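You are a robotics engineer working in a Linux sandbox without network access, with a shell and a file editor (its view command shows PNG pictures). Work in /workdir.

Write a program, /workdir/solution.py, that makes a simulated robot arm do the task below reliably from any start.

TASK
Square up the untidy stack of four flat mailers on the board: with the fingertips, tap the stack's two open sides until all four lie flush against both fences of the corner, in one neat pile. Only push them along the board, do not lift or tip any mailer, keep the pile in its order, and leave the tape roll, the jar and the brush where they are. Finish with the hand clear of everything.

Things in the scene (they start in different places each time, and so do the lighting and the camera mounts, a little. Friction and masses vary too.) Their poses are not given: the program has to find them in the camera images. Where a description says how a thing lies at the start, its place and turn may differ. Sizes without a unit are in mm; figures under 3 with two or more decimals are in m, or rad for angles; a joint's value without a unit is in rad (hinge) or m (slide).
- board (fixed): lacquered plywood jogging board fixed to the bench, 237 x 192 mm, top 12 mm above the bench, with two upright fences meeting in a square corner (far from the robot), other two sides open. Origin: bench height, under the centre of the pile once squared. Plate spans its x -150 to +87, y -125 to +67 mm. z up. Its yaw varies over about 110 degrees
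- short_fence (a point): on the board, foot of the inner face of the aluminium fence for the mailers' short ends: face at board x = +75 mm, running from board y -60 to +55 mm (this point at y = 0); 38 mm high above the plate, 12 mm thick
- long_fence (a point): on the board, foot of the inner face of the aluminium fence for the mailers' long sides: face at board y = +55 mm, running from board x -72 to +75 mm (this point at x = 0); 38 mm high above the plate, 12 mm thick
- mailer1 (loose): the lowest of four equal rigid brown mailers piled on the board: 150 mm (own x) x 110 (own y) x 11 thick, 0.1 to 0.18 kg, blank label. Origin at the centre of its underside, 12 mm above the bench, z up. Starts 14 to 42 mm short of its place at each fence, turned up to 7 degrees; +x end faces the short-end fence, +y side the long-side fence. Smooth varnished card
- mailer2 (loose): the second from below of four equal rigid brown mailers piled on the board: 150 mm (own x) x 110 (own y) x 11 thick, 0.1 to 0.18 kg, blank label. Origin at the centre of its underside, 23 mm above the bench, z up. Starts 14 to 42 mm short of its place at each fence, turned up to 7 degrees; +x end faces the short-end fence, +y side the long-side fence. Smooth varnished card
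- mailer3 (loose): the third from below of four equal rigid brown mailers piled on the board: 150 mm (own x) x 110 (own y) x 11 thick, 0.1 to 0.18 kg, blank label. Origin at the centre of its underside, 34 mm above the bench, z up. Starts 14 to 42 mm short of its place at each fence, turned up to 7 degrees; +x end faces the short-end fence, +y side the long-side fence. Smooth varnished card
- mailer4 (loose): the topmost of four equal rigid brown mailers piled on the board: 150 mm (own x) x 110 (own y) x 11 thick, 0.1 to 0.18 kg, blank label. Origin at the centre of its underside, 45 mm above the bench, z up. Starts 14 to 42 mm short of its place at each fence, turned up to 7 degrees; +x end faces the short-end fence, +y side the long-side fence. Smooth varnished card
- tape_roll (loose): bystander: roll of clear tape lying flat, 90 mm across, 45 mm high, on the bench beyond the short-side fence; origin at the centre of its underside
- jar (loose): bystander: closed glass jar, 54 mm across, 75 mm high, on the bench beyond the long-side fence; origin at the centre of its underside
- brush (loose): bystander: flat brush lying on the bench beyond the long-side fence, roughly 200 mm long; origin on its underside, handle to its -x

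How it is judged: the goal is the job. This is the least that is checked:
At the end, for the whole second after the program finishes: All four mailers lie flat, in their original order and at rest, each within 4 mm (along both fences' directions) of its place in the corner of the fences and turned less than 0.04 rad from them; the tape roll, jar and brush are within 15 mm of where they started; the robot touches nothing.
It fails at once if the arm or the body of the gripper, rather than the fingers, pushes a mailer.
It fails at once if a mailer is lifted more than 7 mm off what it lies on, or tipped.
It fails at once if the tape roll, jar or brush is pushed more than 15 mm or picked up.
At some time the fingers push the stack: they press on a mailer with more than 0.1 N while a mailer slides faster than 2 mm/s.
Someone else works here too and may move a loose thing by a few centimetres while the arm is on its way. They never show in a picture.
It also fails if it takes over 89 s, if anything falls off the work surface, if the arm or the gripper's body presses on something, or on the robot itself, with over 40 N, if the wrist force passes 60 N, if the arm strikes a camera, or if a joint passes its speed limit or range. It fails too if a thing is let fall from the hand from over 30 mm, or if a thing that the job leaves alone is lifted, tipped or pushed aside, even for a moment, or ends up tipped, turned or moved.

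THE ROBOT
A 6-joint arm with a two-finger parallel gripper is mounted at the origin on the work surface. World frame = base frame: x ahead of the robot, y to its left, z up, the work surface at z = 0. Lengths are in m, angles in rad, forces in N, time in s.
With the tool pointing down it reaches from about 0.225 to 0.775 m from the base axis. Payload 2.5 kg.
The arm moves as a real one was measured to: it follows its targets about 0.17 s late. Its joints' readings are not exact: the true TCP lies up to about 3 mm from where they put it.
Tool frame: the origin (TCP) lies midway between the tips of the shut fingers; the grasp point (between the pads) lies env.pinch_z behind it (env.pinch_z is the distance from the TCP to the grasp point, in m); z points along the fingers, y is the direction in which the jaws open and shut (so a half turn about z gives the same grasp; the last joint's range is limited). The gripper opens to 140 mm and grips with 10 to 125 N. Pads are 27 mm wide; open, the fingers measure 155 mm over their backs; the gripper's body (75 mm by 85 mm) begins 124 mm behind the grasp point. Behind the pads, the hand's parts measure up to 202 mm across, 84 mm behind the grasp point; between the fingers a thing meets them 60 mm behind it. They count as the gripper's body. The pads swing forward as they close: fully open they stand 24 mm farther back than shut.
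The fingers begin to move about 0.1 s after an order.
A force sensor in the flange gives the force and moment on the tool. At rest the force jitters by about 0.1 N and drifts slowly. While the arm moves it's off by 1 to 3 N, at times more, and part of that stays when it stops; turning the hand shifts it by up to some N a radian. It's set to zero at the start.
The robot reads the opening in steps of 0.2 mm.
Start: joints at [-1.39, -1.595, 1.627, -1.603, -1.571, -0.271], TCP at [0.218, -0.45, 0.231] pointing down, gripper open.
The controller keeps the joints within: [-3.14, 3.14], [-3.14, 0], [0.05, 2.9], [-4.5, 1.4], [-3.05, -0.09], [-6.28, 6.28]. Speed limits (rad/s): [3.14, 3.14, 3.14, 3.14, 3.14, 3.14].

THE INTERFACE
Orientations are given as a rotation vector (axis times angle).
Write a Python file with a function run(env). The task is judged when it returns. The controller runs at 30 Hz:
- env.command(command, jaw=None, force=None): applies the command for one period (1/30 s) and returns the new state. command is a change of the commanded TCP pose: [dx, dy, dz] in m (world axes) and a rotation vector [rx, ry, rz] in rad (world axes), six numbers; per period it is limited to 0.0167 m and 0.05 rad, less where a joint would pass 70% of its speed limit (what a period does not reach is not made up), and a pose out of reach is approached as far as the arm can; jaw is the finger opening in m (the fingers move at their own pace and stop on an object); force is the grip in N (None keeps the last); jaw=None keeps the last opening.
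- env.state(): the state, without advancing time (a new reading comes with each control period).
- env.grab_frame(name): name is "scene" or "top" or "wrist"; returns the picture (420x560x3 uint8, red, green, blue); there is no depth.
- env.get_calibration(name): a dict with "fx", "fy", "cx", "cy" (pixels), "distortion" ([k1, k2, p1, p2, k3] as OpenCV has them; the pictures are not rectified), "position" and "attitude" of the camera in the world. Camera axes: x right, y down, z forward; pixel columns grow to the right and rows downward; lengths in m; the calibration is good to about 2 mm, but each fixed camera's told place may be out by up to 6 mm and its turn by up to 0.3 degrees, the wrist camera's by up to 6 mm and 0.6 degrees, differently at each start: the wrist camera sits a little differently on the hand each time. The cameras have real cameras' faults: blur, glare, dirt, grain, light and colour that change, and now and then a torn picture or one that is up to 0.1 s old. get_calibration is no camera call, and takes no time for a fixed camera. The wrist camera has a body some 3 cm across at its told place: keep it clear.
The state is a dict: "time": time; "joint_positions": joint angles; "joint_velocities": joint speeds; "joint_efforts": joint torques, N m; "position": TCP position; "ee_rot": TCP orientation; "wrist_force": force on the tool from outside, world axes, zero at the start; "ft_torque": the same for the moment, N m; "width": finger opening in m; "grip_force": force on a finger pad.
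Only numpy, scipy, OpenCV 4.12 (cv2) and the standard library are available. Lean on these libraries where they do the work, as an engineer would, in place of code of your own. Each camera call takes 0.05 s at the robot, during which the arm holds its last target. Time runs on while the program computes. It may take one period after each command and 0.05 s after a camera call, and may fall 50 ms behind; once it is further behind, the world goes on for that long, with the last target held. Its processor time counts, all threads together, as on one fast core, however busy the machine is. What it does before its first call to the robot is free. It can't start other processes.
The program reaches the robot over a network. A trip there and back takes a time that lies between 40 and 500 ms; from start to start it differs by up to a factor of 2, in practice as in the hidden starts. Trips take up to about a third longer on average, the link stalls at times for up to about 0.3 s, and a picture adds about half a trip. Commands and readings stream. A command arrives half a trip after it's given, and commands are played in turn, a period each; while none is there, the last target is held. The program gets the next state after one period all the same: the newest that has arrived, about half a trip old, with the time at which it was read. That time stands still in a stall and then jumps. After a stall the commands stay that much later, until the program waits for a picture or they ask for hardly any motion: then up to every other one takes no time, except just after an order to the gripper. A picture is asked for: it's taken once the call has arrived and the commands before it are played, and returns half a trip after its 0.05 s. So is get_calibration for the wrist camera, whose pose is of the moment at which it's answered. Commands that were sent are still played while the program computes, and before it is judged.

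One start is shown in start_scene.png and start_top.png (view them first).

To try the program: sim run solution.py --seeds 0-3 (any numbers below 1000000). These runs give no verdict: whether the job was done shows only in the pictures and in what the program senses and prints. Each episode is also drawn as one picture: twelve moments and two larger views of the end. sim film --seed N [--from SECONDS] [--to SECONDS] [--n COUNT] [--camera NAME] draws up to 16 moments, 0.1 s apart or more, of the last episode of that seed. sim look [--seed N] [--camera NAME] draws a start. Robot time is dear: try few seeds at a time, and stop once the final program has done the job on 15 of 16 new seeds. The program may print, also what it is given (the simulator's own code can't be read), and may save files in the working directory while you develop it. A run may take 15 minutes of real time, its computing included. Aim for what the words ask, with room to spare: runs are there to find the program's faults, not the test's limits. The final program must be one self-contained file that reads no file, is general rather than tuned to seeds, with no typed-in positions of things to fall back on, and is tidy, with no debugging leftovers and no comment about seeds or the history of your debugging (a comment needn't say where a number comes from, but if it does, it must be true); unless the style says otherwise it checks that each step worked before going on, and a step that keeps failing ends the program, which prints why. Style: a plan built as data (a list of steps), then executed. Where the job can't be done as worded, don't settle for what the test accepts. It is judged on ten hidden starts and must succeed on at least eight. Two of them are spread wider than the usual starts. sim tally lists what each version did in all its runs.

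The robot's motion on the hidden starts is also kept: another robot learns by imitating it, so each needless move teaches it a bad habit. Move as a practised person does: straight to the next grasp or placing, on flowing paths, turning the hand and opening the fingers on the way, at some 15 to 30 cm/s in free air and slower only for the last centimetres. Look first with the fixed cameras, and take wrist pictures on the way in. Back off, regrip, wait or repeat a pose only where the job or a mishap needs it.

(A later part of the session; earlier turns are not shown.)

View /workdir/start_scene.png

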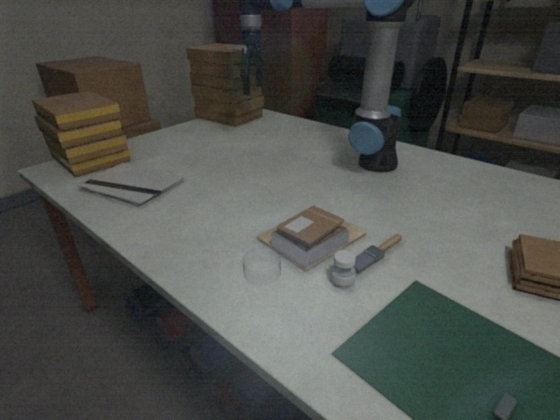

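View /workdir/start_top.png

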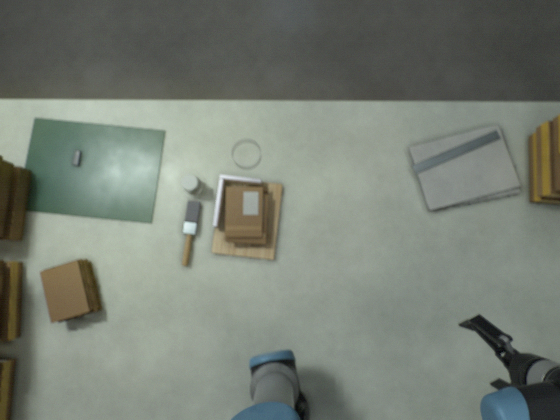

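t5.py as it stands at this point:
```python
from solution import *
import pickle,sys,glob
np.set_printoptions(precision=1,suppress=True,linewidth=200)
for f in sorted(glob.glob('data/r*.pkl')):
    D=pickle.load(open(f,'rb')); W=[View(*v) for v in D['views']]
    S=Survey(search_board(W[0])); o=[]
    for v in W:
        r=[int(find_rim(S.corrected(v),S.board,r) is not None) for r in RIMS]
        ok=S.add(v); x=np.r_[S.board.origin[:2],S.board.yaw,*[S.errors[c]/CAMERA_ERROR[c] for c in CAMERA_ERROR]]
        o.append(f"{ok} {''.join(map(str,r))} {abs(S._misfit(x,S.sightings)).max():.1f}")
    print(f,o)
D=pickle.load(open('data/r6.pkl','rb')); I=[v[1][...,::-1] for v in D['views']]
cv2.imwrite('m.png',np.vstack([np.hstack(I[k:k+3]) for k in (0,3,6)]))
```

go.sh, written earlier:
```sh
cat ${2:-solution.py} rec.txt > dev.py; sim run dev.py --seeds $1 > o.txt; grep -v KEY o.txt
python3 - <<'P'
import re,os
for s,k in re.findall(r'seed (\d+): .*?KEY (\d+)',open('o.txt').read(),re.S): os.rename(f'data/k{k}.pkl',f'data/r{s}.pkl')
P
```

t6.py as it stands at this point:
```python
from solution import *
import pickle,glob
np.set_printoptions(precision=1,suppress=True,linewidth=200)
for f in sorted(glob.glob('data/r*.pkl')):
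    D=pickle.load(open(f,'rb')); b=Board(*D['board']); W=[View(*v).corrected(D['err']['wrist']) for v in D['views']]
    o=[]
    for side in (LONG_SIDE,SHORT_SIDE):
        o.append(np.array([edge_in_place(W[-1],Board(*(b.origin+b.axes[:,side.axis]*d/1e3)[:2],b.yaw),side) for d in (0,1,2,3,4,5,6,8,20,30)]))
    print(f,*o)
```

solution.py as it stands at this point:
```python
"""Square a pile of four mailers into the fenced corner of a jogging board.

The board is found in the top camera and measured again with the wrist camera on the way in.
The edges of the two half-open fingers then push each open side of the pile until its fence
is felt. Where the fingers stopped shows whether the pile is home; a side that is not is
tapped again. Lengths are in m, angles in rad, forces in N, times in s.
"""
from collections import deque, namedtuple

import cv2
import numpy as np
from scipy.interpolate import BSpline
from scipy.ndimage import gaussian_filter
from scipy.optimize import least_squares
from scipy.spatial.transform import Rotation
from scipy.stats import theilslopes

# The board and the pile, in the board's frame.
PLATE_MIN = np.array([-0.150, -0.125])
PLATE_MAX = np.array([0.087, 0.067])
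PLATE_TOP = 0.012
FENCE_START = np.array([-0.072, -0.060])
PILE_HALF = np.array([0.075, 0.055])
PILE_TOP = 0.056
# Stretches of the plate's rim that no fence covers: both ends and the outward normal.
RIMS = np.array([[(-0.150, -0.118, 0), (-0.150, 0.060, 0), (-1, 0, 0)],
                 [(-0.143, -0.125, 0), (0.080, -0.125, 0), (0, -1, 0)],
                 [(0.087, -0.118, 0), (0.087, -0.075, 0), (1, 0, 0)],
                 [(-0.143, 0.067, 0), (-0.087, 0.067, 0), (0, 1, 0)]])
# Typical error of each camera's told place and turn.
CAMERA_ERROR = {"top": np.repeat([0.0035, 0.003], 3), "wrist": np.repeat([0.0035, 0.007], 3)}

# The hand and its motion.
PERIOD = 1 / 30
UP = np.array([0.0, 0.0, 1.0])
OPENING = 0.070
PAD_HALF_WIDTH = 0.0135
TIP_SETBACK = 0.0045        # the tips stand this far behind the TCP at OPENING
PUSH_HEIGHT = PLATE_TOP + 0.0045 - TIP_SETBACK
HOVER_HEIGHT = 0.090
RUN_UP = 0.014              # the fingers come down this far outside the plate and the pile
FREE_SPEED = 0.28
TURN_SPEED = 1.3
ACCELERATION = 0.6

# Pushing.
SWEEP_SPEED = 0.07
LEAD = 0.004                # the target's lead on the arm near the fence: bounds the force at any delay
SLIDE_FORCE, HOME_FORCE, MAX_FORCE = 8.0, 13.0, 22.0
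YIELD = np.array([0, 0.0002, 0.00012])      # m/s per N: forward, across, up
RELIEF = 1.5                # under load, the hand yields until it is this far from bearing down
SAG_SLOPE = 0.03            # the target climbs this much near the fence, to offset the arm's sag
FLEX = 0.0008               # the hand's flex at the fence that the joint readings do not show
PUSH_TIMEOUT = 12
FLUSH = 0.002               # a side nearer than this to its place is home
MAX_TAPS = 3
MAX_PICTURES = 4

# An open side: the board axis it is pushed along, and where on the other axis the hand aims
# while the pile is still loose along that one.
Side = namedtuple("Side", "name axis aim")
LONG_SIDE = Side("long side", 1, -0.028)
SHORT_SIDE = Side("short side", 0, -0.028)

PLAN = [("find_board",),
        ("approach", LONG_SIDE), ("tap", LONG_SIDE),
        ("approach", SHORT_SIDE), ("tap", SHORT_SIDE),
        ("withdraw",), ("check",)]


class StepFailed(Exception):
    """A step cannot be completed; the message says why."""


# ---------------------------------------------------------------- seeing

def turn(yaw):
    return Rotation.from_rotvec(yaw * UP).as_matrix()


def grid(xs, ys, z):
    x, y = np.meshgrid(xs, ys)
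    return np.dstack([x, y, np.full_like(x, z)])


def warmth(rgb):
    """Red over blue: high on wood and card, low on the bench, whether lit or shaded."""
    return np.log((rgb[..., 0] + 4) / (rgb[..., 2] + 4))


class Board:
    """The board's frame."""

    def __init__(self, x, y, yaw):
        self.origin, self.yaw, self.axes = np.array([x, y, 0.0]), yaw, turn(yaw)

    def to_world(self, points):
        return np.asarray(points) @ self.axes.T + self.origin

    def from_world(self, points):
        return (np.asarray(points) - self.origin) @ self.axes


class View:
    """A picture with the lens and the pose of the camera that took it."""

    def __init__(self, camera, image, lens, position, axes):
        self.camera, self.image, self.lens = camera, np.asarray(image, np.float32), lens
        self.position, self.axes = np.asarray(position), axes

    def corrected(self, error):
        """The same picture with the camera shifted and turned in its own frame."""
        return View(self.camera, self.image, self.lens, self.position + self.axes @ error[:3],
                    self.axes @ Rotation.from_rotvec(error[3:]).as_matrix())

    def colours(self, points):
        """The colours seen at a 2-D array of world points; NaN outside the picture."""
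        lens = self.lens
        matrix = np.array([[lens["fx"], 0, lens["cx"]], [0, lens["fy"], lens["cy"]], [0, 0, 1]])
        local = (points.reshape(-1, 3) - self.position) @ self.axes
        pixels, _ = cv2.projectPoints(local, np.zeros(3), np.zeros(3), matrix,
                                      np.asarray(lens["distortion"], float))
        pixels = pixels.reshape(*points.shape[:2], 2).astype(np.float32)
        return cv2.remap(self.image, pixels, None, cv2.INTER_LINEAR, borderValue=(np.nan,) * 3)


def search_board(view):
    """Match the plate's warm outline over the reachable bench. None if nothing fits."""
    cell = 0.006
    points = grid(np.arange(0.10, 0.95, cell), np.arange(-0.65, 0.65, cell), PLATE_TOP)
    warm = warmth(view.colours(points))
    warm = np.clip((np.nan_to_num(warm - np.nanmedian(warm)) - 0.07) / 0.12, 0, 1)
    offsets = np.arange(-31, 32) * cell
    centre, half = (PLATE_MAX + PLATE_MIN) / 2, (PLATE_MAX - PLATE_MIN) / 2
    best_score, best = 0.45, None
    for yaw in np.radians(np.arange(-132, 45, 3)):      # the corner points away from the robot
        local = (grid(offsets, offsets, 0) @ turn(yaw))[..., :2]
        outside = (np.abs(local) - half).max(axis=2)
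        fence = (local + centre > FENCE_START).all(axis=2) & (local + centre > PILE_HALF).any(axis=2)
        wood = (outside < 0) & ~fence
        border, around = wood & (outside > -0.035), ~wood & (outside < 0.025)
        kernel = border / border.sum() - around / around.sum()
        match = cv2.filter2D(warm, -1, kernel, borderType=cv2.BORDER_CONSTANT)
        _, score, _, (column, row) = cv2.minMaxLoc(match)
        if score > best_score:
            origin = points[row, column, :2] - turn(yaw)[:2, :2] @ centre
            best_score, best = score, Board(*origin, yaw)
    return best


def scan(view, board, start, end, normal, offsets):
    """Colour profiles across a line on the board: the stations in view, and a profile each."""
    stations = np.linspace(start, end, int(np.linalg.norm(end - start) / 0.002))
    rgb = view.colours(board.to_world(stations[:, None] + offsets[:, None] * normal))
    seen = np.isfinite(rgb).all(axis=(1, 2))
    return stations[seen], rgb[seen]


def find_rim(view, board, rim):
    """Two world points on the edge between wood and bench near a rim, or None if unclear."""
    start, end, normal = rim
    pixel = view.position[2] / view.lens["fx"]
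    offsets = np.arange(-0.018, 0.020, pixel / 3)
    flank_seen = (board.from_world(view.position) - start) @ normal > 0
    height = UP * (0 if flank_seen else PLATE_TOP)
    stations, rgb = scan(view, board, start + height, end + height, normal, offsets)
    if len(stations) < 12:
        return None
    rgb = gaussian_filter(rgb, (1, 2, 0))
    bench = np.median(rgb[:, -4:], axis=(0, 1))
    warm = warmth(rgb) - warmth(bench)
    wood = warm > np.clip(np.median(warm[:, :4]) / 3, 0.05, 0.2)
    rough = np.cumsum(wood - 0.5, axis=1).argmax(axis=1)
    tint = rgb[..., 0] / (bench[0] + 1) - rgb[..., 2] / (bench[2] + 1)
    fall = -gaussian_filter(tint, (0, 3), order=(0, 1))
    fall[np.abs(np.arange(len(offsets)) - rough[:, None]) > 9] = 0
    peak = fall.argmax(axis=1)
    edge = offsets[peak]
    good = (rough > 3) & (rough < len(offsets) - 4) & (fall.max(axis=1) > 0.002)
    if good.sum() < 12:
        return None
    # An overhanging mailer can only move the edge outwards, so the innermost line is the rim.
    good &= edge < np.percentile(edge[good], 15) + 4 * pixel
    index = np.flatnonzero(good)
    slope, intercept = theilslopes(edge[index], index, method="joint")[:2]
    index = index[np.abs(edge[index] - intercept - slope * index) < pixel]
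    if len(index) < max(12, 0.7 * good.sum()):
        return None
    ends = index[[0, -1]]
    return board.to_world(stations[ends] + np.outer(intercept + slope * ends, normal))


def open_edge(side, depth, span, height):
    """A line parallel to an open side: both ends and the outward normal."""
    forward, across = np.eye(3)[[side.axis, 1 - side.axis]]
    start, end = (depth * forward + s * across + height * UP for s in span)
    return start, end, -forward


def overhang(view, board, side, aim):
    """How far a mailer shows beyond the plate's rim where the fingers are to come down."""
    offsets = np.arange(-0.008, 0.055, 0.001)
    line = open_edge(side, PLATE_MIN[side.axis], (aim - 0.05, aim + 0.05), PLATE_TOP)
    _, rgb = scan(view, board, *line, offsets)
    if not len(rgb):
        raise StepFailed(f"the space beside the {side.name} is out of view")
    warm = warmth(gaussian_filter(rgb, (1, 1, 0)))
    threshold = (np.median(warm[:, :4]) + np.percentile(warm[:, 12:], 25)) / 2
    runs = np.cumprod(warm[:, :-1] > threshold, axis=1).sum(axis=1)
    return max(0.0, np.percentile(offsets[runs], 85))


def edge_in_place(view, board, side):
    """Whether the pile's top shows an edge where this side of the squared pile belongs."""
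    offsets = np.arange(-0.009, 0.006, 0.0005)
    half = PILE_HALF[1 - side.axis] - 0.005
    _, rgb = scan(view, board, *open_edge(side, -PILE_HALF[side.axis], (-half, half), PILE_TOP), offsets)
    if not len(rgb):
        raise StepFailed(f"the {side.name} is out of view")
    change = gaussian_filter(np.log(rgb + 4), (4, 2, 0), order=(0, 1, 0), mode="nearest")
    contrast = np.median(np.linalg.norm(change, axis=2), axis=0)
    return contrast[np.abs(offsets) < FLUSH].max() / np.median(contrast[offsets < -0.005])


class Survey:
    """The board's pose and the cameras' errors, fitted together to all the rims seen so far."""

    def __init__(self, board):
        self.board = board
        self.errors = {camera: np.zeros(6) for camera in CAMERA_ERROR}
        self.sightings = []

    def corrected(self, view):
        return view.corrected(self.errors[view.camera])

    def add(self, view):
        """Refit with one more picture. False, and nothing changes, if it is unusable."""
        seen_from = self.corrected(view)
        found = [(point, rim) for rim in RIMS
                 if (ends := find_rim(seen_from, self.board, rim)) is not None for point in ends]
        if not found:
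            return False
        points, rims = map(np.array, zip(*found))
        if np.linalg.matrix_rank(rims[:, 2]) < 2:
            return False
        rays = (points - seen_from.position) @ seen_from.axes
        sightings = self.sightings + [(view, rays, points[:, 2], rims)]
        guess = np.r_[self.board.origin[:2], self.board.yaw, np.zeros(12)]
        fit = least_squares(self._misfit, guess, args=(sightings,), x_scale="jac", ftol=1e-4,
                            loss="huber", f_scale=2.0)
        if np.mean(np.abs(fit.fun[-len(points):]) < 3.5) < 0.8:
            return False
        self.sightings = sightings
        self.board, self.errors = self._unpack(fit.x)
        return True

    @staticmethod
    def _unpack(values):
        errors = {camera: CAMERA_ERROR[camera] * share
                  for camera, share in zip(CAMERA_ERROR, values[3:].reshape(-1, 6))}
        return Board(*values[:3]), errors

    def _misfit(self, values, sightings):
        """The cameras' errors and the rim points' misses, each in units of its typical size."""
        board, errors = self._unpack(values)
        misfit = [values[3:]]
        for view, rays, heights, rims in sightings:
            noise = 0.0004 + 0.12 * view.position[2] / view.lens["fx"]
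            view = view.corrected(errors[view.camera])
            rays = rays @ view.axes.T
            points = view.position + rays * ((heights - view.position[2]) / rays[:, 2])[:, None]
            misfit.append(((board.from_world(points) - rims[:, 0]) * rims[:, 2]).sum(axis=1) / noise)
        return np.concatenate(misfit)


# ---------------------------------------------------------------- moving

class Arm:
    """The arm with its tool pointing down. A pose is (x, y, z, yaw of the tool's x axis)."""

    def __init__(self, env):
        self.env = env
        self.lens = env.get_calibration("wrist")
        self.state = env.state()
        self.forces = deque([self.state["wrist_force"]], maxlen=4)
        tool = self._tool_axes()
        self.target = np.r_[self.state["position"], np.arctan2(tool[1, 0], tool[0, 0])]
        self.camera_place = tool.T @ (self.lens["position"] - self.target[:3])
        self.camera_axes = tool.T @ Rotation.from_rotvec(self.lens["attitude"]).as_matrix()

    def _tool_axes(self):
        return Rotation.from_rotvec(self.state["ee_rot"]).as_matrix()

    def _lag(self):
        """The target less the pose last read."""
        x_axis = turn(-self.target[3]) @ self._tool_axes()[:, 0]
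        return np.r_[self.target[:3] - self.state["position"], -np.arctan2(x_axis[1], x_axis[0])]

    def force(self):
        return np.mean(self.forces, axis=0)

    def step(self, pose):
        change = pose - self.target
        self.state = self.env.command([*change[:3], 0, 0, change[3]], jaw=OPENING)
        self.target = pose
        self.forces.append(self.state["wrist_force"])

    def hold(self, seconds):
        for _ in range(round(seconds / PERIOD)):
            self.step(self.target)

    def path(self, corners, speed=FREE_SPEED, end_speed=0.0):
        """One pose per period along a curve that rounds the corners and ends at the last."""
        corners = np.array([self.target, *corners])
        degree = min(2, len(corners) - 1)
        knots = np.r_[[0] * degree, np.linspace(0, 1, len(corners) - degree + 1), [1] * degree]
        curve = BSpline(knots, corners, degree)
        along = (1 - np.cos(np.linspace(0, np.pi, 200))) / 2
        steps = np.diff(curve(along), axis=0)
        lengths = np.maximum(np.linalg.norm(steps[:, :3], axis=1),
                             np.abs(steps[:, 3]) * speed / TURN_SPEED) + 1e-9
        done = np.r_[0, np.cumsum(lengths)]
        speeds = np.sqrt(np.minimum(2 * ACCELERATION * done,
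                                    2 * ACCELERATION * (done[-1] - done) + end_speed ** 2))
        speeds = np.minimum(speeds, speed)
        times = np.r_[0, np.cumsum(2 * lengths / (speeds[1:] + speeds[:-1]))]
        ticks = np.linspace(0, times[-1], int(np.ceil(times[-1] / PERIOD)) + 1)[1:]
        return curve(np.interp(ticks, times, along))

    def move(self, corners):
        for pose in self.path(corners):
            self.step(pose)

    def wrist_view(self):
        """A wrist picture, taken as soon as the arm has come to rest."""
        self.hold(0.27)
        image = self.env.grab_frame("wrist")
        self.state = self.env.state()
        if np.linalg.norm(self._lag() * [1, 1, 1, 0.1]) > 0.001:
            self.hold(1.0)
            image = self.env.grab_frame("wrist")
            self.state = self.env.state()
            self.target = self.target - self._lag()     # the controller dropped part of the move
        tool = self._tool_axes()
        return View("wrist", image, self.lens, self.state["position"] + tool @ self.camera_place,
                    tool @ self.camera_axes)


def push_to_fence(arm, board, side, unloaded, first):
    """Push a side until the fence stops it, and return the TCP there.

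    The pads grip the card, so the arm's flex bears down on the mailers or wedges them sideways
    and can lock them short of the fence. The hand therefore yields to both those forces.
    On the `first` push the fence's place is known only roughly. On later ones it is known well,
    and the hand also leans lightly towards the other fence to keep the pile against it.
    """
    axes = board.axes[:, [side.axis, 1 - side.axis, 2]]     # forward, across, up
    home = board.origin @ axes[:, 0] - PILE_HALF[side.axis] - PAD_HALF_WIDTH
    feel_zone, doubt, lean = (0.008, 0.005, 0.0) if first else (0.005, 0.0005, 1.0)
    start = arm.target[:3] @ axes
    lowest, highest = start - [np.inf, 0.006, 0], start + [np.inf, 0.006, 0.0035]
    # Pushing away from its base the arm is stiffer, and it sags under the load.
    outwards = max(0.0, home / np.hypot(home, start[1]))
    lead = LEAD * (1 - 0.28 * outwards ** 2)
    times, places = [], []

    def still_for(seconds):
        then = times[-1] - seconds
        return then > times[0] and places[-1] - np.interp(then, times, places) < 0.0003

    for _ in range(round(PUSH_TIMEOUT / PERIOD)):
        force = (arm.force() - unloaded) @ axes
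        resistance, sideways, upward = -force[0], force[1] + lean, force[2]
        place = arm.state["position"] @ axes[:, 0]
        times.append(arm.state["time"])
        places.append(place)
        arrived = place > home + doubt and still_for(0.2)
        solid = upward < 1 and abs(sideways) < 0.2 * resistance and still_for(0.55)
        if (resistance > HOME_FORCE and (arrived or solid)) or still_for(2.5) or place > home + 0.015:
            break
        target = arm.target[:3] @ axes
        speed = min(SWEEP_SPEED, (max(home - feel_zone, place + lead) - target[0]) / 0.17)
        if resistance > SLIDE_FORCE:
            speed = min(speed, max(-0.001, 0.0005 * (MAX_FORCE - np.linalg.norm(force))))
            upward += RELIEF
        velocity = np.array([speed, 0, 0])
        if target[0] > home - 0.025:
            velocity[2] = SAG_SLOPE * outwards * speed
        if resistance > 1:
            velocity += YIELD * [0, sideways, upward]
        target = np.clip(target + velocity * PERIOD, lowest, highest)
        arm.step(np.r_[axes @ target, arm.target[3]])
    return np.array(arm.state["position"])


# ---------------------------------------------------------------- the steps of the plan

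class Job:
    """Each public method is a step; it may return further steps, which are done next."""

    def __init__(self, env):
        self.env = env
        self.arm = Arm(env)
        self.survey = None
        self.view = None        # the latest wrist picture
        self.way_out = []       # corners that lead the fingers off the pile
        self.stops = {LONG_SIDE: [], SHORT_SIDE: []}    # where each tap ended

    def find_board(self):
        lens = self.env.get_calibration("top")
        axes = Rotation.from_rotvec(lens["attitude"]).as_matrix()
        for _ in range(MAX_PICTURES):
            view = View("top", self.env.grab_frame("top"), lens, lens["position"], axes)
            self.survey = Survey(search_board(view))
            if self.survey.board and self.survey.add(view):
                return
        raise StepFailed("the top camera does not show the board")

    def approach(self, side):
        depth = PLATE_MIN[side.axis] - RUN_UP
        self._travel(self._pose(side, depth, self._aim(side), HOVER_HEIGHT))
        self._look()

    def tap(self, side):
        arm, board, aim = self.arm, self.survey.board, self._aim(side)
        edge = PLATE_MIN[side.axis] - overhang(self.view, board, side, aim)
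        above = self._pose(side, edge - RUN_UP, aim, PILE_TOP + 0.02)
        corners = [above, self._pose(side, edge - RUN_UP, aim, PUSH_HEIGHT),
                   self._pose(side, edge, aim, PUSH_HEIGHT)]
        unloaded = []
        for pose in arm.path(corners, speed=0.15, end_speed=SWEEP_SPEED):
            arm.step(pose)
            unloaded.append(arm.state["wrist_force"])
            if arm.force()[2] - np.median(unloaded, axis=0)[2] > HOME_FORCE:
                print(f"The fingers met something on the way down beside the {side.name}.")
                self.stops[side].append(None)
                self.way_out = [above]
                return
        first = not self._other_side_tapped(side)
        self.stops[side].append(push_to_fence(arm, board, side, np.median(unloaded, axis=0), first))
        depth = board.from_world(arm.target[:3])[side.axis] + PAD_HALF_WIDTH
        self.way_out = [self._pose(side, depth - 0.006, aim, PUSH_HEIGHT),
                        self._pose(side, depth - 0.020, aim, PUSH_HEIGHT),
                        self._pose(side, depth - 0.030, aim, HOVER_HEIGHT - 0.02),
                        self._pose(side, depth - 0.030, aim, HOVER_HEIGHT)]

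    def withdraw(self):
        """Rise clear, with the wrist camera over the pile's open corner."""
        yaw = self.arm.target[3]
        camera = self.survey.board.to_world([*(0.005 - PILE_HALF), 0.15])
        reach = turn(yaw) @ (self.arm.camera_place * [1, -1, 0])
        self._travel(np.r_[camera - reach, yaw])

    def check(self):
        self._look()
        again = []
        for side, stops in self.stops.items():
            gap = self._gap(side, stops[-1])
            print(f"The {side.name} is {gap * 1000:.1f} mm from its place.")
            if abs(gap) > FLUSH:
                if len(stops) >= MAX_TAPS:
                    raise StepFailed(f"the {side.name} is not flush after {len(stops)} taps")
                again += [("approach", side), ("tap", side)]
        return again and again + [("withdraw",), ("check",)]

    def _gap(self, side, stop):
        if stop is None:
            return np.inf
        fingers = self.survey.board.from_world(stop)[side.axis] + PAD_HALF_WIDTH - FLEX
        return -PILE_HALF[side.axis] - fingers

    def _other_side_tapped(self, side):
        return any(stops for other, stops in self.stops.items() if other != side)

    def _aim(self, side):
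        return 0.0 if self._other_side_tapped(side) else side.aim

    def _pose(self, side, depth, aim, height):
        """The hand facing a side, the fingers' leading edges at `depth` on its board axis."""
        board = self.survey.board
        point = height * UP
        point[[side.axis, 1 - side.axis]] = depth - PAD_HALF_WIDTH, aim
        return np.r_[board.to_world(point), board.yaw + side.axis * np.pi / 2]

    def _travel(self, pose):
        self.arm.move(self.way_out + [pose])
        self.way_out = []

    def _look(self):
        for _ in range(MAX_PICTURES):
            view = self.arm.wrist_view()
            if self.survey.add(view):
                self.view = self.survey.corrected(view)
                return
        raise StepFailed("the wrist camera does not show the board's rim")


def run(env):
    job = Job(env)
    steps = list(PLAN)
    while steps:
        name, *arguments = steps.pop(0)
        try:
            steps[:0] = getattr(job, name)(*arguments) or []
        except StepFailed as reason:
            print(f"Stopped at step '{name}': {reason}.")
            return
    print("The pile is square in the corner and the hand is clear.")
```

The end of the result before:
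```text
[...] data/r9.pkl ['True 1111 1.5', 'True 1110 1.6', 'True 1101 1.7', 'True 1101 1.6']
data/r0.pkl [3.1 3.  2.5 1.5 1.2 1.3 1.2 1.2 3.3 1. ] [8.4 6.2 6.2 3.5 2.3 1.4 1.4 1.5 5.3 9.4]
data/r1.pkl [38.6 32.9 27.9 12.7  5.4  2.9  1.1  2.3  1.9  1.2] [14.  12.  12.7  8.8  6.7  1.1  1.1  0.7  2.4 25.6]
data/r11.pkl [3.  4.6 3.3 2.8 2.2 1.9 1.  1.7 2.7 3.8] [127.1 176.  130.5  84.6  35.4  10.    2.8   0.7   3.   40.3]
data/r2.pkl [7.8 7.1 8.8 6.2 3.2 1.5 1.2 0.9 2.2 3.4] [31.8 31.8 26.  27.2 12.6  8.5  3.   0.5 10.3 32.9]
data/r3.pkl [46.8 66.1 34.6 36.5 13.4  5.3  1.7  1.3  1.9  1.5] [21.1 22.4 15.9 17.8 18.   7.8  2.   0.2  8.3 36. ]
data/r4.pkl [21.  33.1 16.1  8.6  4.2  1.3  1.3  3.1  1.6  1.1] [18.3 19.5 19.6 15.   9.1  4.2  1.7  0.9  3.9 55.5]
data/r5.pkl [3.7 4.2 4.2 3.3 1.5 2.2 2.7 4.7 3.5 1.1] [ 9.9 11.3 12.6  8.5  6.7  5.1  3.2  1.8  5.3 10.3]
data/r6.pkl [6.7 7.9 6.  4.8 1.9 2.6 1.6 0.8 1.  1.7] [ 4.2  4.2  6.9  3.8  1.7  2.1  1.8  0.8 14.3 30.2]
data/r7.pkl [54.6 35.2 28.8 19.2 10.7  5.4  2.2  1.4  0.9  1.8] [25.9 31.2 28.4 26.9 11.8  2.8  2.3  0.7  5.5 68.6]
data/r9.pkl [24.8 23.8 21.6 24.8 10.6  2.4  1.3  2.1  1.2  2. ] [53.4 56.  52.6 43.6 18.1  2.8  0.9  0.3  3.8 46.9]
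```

```bash
cd /workdir; python3 - <<'E'
s=open('solution.py').read()
a=s.index("def edge_in_place"); b=s.index("class Survey")
s=s[:a]+'''def label_gaps(view, board):
    """How far the top mailer is from each fence, going by its label. None if that is unclear."""
    cell = 0.0005
    xs, ys = (np.arange(corner - 0.05, corner + 0.04, cell) for corner in LABEL_CORNER)
    warm = warmth(gaussian_filter(view.colours(board.to_world(grid(xs, ys, PILE_TOP))), (1, 1, 0)))
    paper, card = np.nanpercentile(warm, (2, 70))
    pale = (warm < 0.6 * paper + 0.4 * card).astype(np.uint8)
    count, regions, stats, _ = cv2.connectedComponentsWithStats(pale)
    if count < 2 or card - paper < 0.15:
        return None
    largest = 1 + stats[1:, cv2.CC_STAT_AREA].argmax()
    _, _, width, height, area = stats[largest]
    if area < 0.8 * width * height or area * cell ** 2 < 0.0003:
        return None
    label = regions == largest
    corner = (np.median(xs[label.argmax(axis=1)][label.any(axis=1)]),
              np.median(ys[label.argmax(axis=0)][label.any(axis=0)]))
    return LABEL_CORNER - corner


'''+s[b:]
s=s.replace("PILE_TOP = 0.056\n","PILE_TOP = 0.056\nLABEL_CORNER = np.array([-0.0105, -0.0435])     # on a mailer, as measured in wrist pictures\n")
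s=s.replace("""        fit = least_squares(self._misfit, guess, args=(sightings,), x_scale="jac", ftol=1e-4,
                            loss="huber", f_scale=2.0)
""","""        for loss in ("linear", "cauchy"):
            fit = least_squares(self._misfit, guess, args=(sightings,), x_scale="jac", ftol=1e-4,
                                loss=loss, f_scale=2.5)
            guess = fit.x
""")
a=s.index("    def check(self)"); b=s.index("    def _gap")
s=s[:a]+'''    def check(self):
        """Tap again any side where the fingers stopped short or the top mailer lies off."""
        self._look()
        seen = label_gaps(self.view, self.survey.board)
        again = []
        for side, stops in self.stops.items():
            gaps = {"touch": self._gap(side, stops[-1])}
            if seen is not None:
                gaps["sight"] = seen[side.axis]
            print(f"Gap behind the {side.name}:",
                  ", ".join(f"{gap * 1000:.1f} mm by {sense}" for sense, gap in gaps.items()))
            if max(gaps.values()) > FLUSH or gaps["touch"] < -3 * FLUSH:
                if len(stops) >= MAX_TAPS or self.arm.state["time"] > LAST_RETRY_TIME:
                    raise StepFailed(f"the {side.name} is not flush after {len(stops)} taps")
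                again += [("approach", side), ("tap", side)]
        return again + [("withdraw",), ("check",)] if again else []

'''+s[b:]
s=s.replace("MAX_PICTURES = 4\n","MAX_PICTURES = 4\nLAST_RETRY_TIME = 55\n")
open('solution.py','w').write(s)
E
python3 t5.py; cat > t6.py <<'E'
from solution import *
import pickle,glob,time
np.set_printoptions(precision=1,suppress=True,linewidth=200)
for f in sorted(glob.glob('data/r*.pkl')):
    D=pickle.load(open(f,'rb')); b=Board(*D['board']); W=[View(*v).corrected(D['err'][v[0]]) for v in D['views']]
    o=[label_gaps(W[-1],Board(*(b.origin+b.axes[:,:2]@d/1e3)[:2],b.yaw)) for d in ([0,0],[4,0],[0,4],[25,25])]+[label_gaps(W[k],b) for k in (0,1)]
    print(f,*[x if x is None else x*1e3 for x in o])
E
python3 t6.py
```

```text
data/r0.pkl ['True 1111 0.7', 'True 1110 0.9', 'True 1101 1.2', 'True 1101 1.3']
data/r1.pkl ['True 1111 1.1', 'True 1110 1.2', 'True 1101 1.7', 'True 1101 2.2']
data/r11.pkl ['True 1111 1.3', 'True 1110 1.6', 'True 1101 2.2', 'True 1101 2.7']
data/r2.pkl ['True 1111 1.8', 'True 1110 1.7', 'True 1101 1.8', 'True 1101 1.7']
data/r3.pkl ['True 1111 2.1', 'True 1110 2.2', 'True 1101 2.2', 'True 1101 2.2']
data/r4.pkl ['True 1111 2.0', 'True 1110 2.3', 'True 1101 2.0', 'True 1101 2.0']
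data/r5.pkl ['True 1111 0.8', 'True 1110 1.3', 'True 1101 1.5', 'True 1101 1.4']
data/r6.pkl ['True 1111 1.1', 'True 1110 1.1', 'True 1101 1.3', 'True 1101 2.0', 'True 1110 6.0', 'True 1101 6.3', 'True 1101 6.3', 'True 1101 6.3', 'True 1101 6.2']
data/r7.pkl ['True 1111 1.7', 'True 1110 1.7', 'True 1101 3.1', 'True 1101 2.9']
data/r9.pkl ['True 1111 1.6', 'True 1110 1.8', 'True 1101 1.9', 'True 1101 1.8']
data/r0.pkl [-0. -0.] [ 4. -0.] [-0.  4.] [25. 25.] [18.5 28. ] [17. 27.]
data/r1.pkl [-0.  -0.5] [ 4.  -0.5] [-0.   3.5] [25.  24.5] [39. 32.] [38.5 32. ]
data/r11.pkl [-0.5 -1. ] [ 3.5 -1. ] [-0.5  3. ] [24.5 24. ] [23.  27.5] [23.  27.5]
data/r2.pkl [-0.5 -0. ] [ 3.5 -0. ] [-0.5  4. ] [24.5 25. ] [16.  25.5] [15.5 24.5]
data/r3.pkl [ 0.5 -0.5] [ 4.5 -0.5] [0.5 3.5] [25.5 24.5] [35. 26.] [34.  25.5]
data/r4.pkl [-0. -0.] [ 4. -0.] [-0.  4.] [25. 25.] [15.5 18. ] [14.  16.5]
data/r5.pkl None None [-0.  4.] [25.  25.5] [32.5 30.5] [32.5 30.5]
data/r6.pkl [-0.5 -1. ] [ 3.5 -1. ] [-0.5  3. ] [24.5 24. ] [40.5 35.5] [40.5 35. ]
data/r7.pkl [-0.  -0.5] [ 4.  -0.5] [-0.   3.5] [25.5 24.5] [12.  19.5] [11.5 18. ]
data/r9.pkl [-0. -0.] [ 4. -0.] [-0.  4.] [25. 25.] [32.  20.5] [30.5 21.2]
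```

```bash
cd /workdir; python3 - <<'E'
s=open('solution.py').read()
s=s.replace('''                print(f"The fingers met something on the way down beside the {side.name}.")
                self.stops[side].append(None)
                self.way_out = [above]
                return
''','''                return self._recover_from_bump(side, above)
''')
s=s.replace('''        if stop is None:
            return np.inf
''','')
s=s.replace('''    def _gap(self''','''    def _recover_from_bump(self, side, above):
        print(f"The fingers met something on the way down beside the {side.name}.")
        self.arm.move([above])
        self.bumps += 1
        if self.bumps >= MAX_TAPS:
            raise StepFailed(f"there is no room for the fingers beside the {side.name}")
        return [("approach", side), ("tap", side)]

    def _gap(self''')
s=s.replace("# where each tap ended\n","# where each tap ended\n        self.bumps = 0\n")
s=s.replace('''# An open side: the board axis it is pushed along, and where on the other axis the hand aims
# while the pile is still loose along that one.
Side = namedtuple("Side", "name axis aim")
LONG_SIDE = Side("long side", 1, -0.028)
SHORT_SIDE = Side("short side", 0, -0.028)''','''# An open side of the pile and the board axis it is pushed along.
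Side = namedtuple("Side", "name axis")
LONG_SIDE = Side("long side", 1)
SHORT_SIDE = Side("short side", 0)''').replace("else side.aim","else -MEAN_START_GAP")
s=s.replace("PILE_TOP = 0.056\n","PILE_TOP = 0.056\nMEAN_START_GAP = 0.028      # the mailers start 14 to 42 mm from each fence\n")
open('solution.py','w').write(s)
E
cat > t7.py <<'E'
from solution import *
import pickle,glob
np.set_printoptions(precision=1,suppress=True,linewidth=200)
for f in sorted(glob.glob('data/r*.pkl')):
    D=pickle.load(open(f,'rb')); b=Board(*D['board']); T=View(*D['views'][0]); b0=search_board(T); o=[]
    for y in (-.09,-.112,-.12,-.128,-.14):
        v=View(*D['views'][1]); c=v.corrected(D['err']['wrist']); L=v.lens
        col=np.nanmedian(c.colours(b.to_world(grid(np.arange(-.07,-.055,.001),np.arange(-.06,-.04,.001),.056))),axis=(0,1))
        P=(b.to_world([[-.1,y,.056],[.05,y+.004,.056],[.05,-.03,.056],[-.1,-.03,.056]])-c.position)@c.axes
        cv2.fillPoly(v.image,[np.int32(P[:,:2]/P[:,2:]*L['fx']+[L['cx'],L['cy']])],col.tolist())
        S=Survey(b0); S.add(T); ok=S.add(v)
        o.append(f"{int(ok)}{b.from_world(S.board.origin)[:2]*1e3} {overhang(S.corrected(v),S.board,LONG_SIDE,-.028)*1e3:.0f}")
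    print(f,o)
E
python3 t7.py; bash go.sh 6,100,101,102,103
```

```text
data/r0.pkl ['1[-0.6  2.4] 0', '1[-0.6  2.4] 0', '1[-0.3  2. ] 2', '0[-2.1  9. ] 24', '0[-2.1  9. ] 39']
data/r1.pkl ['1[-2.3  2.8] 1', '1[-2.3  2.8] 1', '1[-2.   2.6] 2', '0[ 0.4 10.3] 26', '0[ 0.4 10.3] 39']
data/r11.pkl ['1[ 1.4 -3.6] 1', '1[ 1.4 -3.6] 1', '1[ 1.6 -3.4] 1', '1[ 1.4 -3.5] 11', '0[-1.2 -3.4] 24']
data/r2.pkl ['1[0.2 2.4] 1', '1[0.2 2.4] 1', '0[-2.  10.8] 18', '0[-2.  10.8] 27', '0[-2.  10.8] 40']
data/r3.pkl ['1[3.4 1.2] 1', '1[3.4 1.2] 1', '1[3.7 1.7] 2', '1[3.4 1.1] 10', '0[ 7.9 -0. ] 23']
data/r4.pkl ['1[-0.2  2.3] 1', '1[-0.2  2.3] 1', '1[-0.1  2.4] 1', '1[-0.2  2.3] 11', '1[-0.2  2.4] 24']
data/r5.pkl ['1[1.9 4.7] 1', '1[1.9 4.7] 1', '1[2.1 5.1] 1', '1[1.9 4.7] 10', '1[1.9 4.7] 24']
data/r6.pkl ['1[1.3 2. ] 1', '1[1.2 6.2] 6', '1[1.6 1.7] 1', '1[1.3 1.9] 12', '0[3.5 1.2] 25']
data/r7.pkl ['1[-1.6  1.4] 1', '1[-1.6  1.4] 1', '0[-0.2  2. ] 4', '1[-1.6  1.4] 11', '0[-0.2  2. ] 26']
data/r9.pkl ['1[5.4 2.2] 2', '1[5.4 2.2] 2', '1[5.6 2.2] 2', '1[5.4 2.1] 11', '0[8.6 4.4] 29']
seed 6: ran (20.02 s, 0.08 s of it while the program computed)
  peaks (forces smoothed over 0.04 s; joint_speed as a share of its limit): {'wrist_N': 29.38, 'joint_speed': 0.51}
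  printed:
      0.3667 top True 4 [  537.1    48.8 -1023.7] [ 0. -0. -0. -0.  0.  0.]
      3.1667 wrist True 3 [  536.4    50.9 -1021.8] [1.  0.2 0.1 0.4 1.6 4.7]
      push long side 6.2 s F [ -2.5 -25.2  -4. ] [ 3.2  0.6 13.2] d [ 0.8 73.9  1.7]
      12.65 wrist True 3 [  533.8    51.9 -1022.9] [ 0.2  0.8  0.6 -3.  -2.   0.9]
      push short side 3.6 s F [-17.6  -4.1  -1.2] [-0.1  0.8  9.4] d [82.8  0.1  0.4]
      18.6667 wrist True 3 [  533.6    52.3 -1027.8] [ 0.2  2.4  1.2  3.  -5.5  5.2]
    Gap behind the long side: -1.0 mm by touch, -0.0 mm by sight
    Gap behind the short side: -2.9 mm by touch, -0.5 mm by sight
    The pile is square in the corner and the hand is clear.
seed 100: ran (18.0 s, 0.12 s of it while the program computed)
  peaks (forces smoothed over 0.04 s; joint_speed as a share of its limit): {'wrist_N': 26.59, 'joint_speed': 0.47}
  printed:
      0.3917 top True 4 [  614.2    29.9 -1673.8] [-0. -0.  0. -0. -0.  0.]
      3.475 wrist True 3 [  611.9    34.7 -1672.2] [ 2.  -0.7 -2.8  4.3  3.2  4.6]
      push long side 4.7 s F [ -1.3 -24.3  -1.9] [ 1.7  1.  11.2] d [-0.2 75.   1.9]
      11.4167 wrist True 3 [  612.2    38.1 -1672.6] [ 0.9 -1.2 -2.2  2.5 -2.6  0.9]
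      push short side 2.9 s F [-15.8  -1.8  -1.6] [0.7 1.1 0.9] d [80.5  0.3  0.1]
      16.65 wrist True 3 [  612.1    38.  -1671.5] [ 1.1 -1.8 -2.1  0.3 -2.3 -0.2]
    Gap behind the long side: -0.9 mm by touch, 0.5 mm by sight
    Gap behind the short side: 0.1 mm by touch, -0.0 mm by sight
    The pile is square in the corner and the hand is clear.
seed 101: ran (17.89 s, 0.11 s of it while the program computed)
  peaks (forces smoothed over 0.04 s; joint_speed as a share of its limit): {'wrist_N': 25.71, 'joint_speed': 0.47}
  printed:
      0.4333 top True 4 [ 609.8 -139.5 -610.2] [ 0. -0. -0. -0. -0.  0.]
      3.025 wrist True 3 [ 606.1 -139.2 -607.4] [ 1.5 -0.6 -1.9  0.3  1.5 10.3]
      push long side 4.2 s F [ -2.5 -26.   -2.6] [2.8 0.6 1.8] d [-0.1 75.4  0.3]
      10.5833 wrist True 3 [ 603.7 -135.9 -607.9] [-1.  -2.  -1.9 -0.2 -1.2  4.9]
      push short side 3.6 s F [-19.9  -3.   -3.4] [-0.2  0.5 14. ] d [79.5  0.   1. ]
      16.525 wrist True 3 [ 603.9 -135.8 -607.6] [-1.3 -2.  -1.5  0.5 -0.   5.1]
    Gap behind the long side: 0.3 mm by touch, -1.0 mm by sight
    Gap behind the short side: 0.2 mm by touch, -0.0 mm by sight
    The pile is square in the corner and the hand is clear.
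seed 102: ran (16.99 s, 0.16 s of it while the program computed)
  peaks (forces smoothed over 0.04 s; joint_speed as a share of its limit): {'wrist_N': 28.04, 'joint_speed': 0.52}
  printed:
      0.3667 top True 4 [  518.4   -57.1 -1172.6] [ 0. -0. -0. -0.  0. -0.]
      2.85 wrist True 3 [  515.7   -58.  -1172.1] [ 0.1 -0.4 -7.5  2.   0.9  1.6]
      push long side 3.4 s F [ -4.7 -24.2  -3.1] [ 3.   1.  11.2] d [-0.5 68.6  1.5]
      9.6 wrist True 3 [  509.3   -60.4 -1173.2] [-0.3  4.2 -6.3 -4.4  1.5 -0.4]
      push short side 3.6 s F [-24.7  -4.5  -3.2] [ 0.6  1.2 14.3] d [82.8  0.1  0.8]
      15.5917 wrist True 3 [  509.1   -60.2 -1174.5] [ 2.3  4.5 -7.1 -3.6 -7.5  1.1]
    Gap behind the long side: -0.6 mm by touch, -1.0 mm by sight
    Gap behind the short side: -1.9 mm by touch, -1.0 mm by sight
    The pile is square in the corner and the hand is clear.
seed 103: ran (17.11 s, 0.14 s of it while the program computed)
  peaks (forces smoothed over 0.04 s; joint_speed as a share of its limit): {'wrist_N': 30.02, 'joint_speed': 0.41}
  printed:
      0.3667 top True 4 [ 621.2 -120.5  -89.4] [ 0.  0. -0.  0.  0. -0.]
      3.3917 wrist True 3 [ 620.8 -127.6  -87.5] [-0.1 -2.3 -3.8  4.3  0.3  6.7]
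      push long side 3.6 s F [ -1.3 -24.   -2.9] [1.4 0.6 1.3] d [ 0. 73.  0.]
      10.2417 wrist True 3 [ 616.6 -128.6  -88.3] [-3.4 -2.  -3.7  0.8 -1.3  2.9]
      push short side 3.1 s F [-17.   -1.7  -1.9] [ 0.6  1.  10.9] d [79.8  0.1  0.7]
      15.7083 wrist True 3 [ 616.5 -128.6  -89.3] [-3.2 -1.6 -3.6  2.1 -2.3  3. ]
    Gap behind the long side: 1.1 mm by touch, -0.0 mm by sight
    Gap behind the short side: -0.6 mm by touch, -0.5 mm by sight
    The pile is square in the corner and the hand is clear.
seed 6 drawn, picture: /workdir/pics/film_34_6.png
seed 100 drawn, picture: /workdir/pics/film_34_100.png
seed 101 drawn, picture: /workdir/pics/film_34_101.png
seed 102 drawn, picture: /workdir/pics/film_34_102.png
seed 103 drawn, picture: /workdir/pics/film_34_103.png
5 run
```

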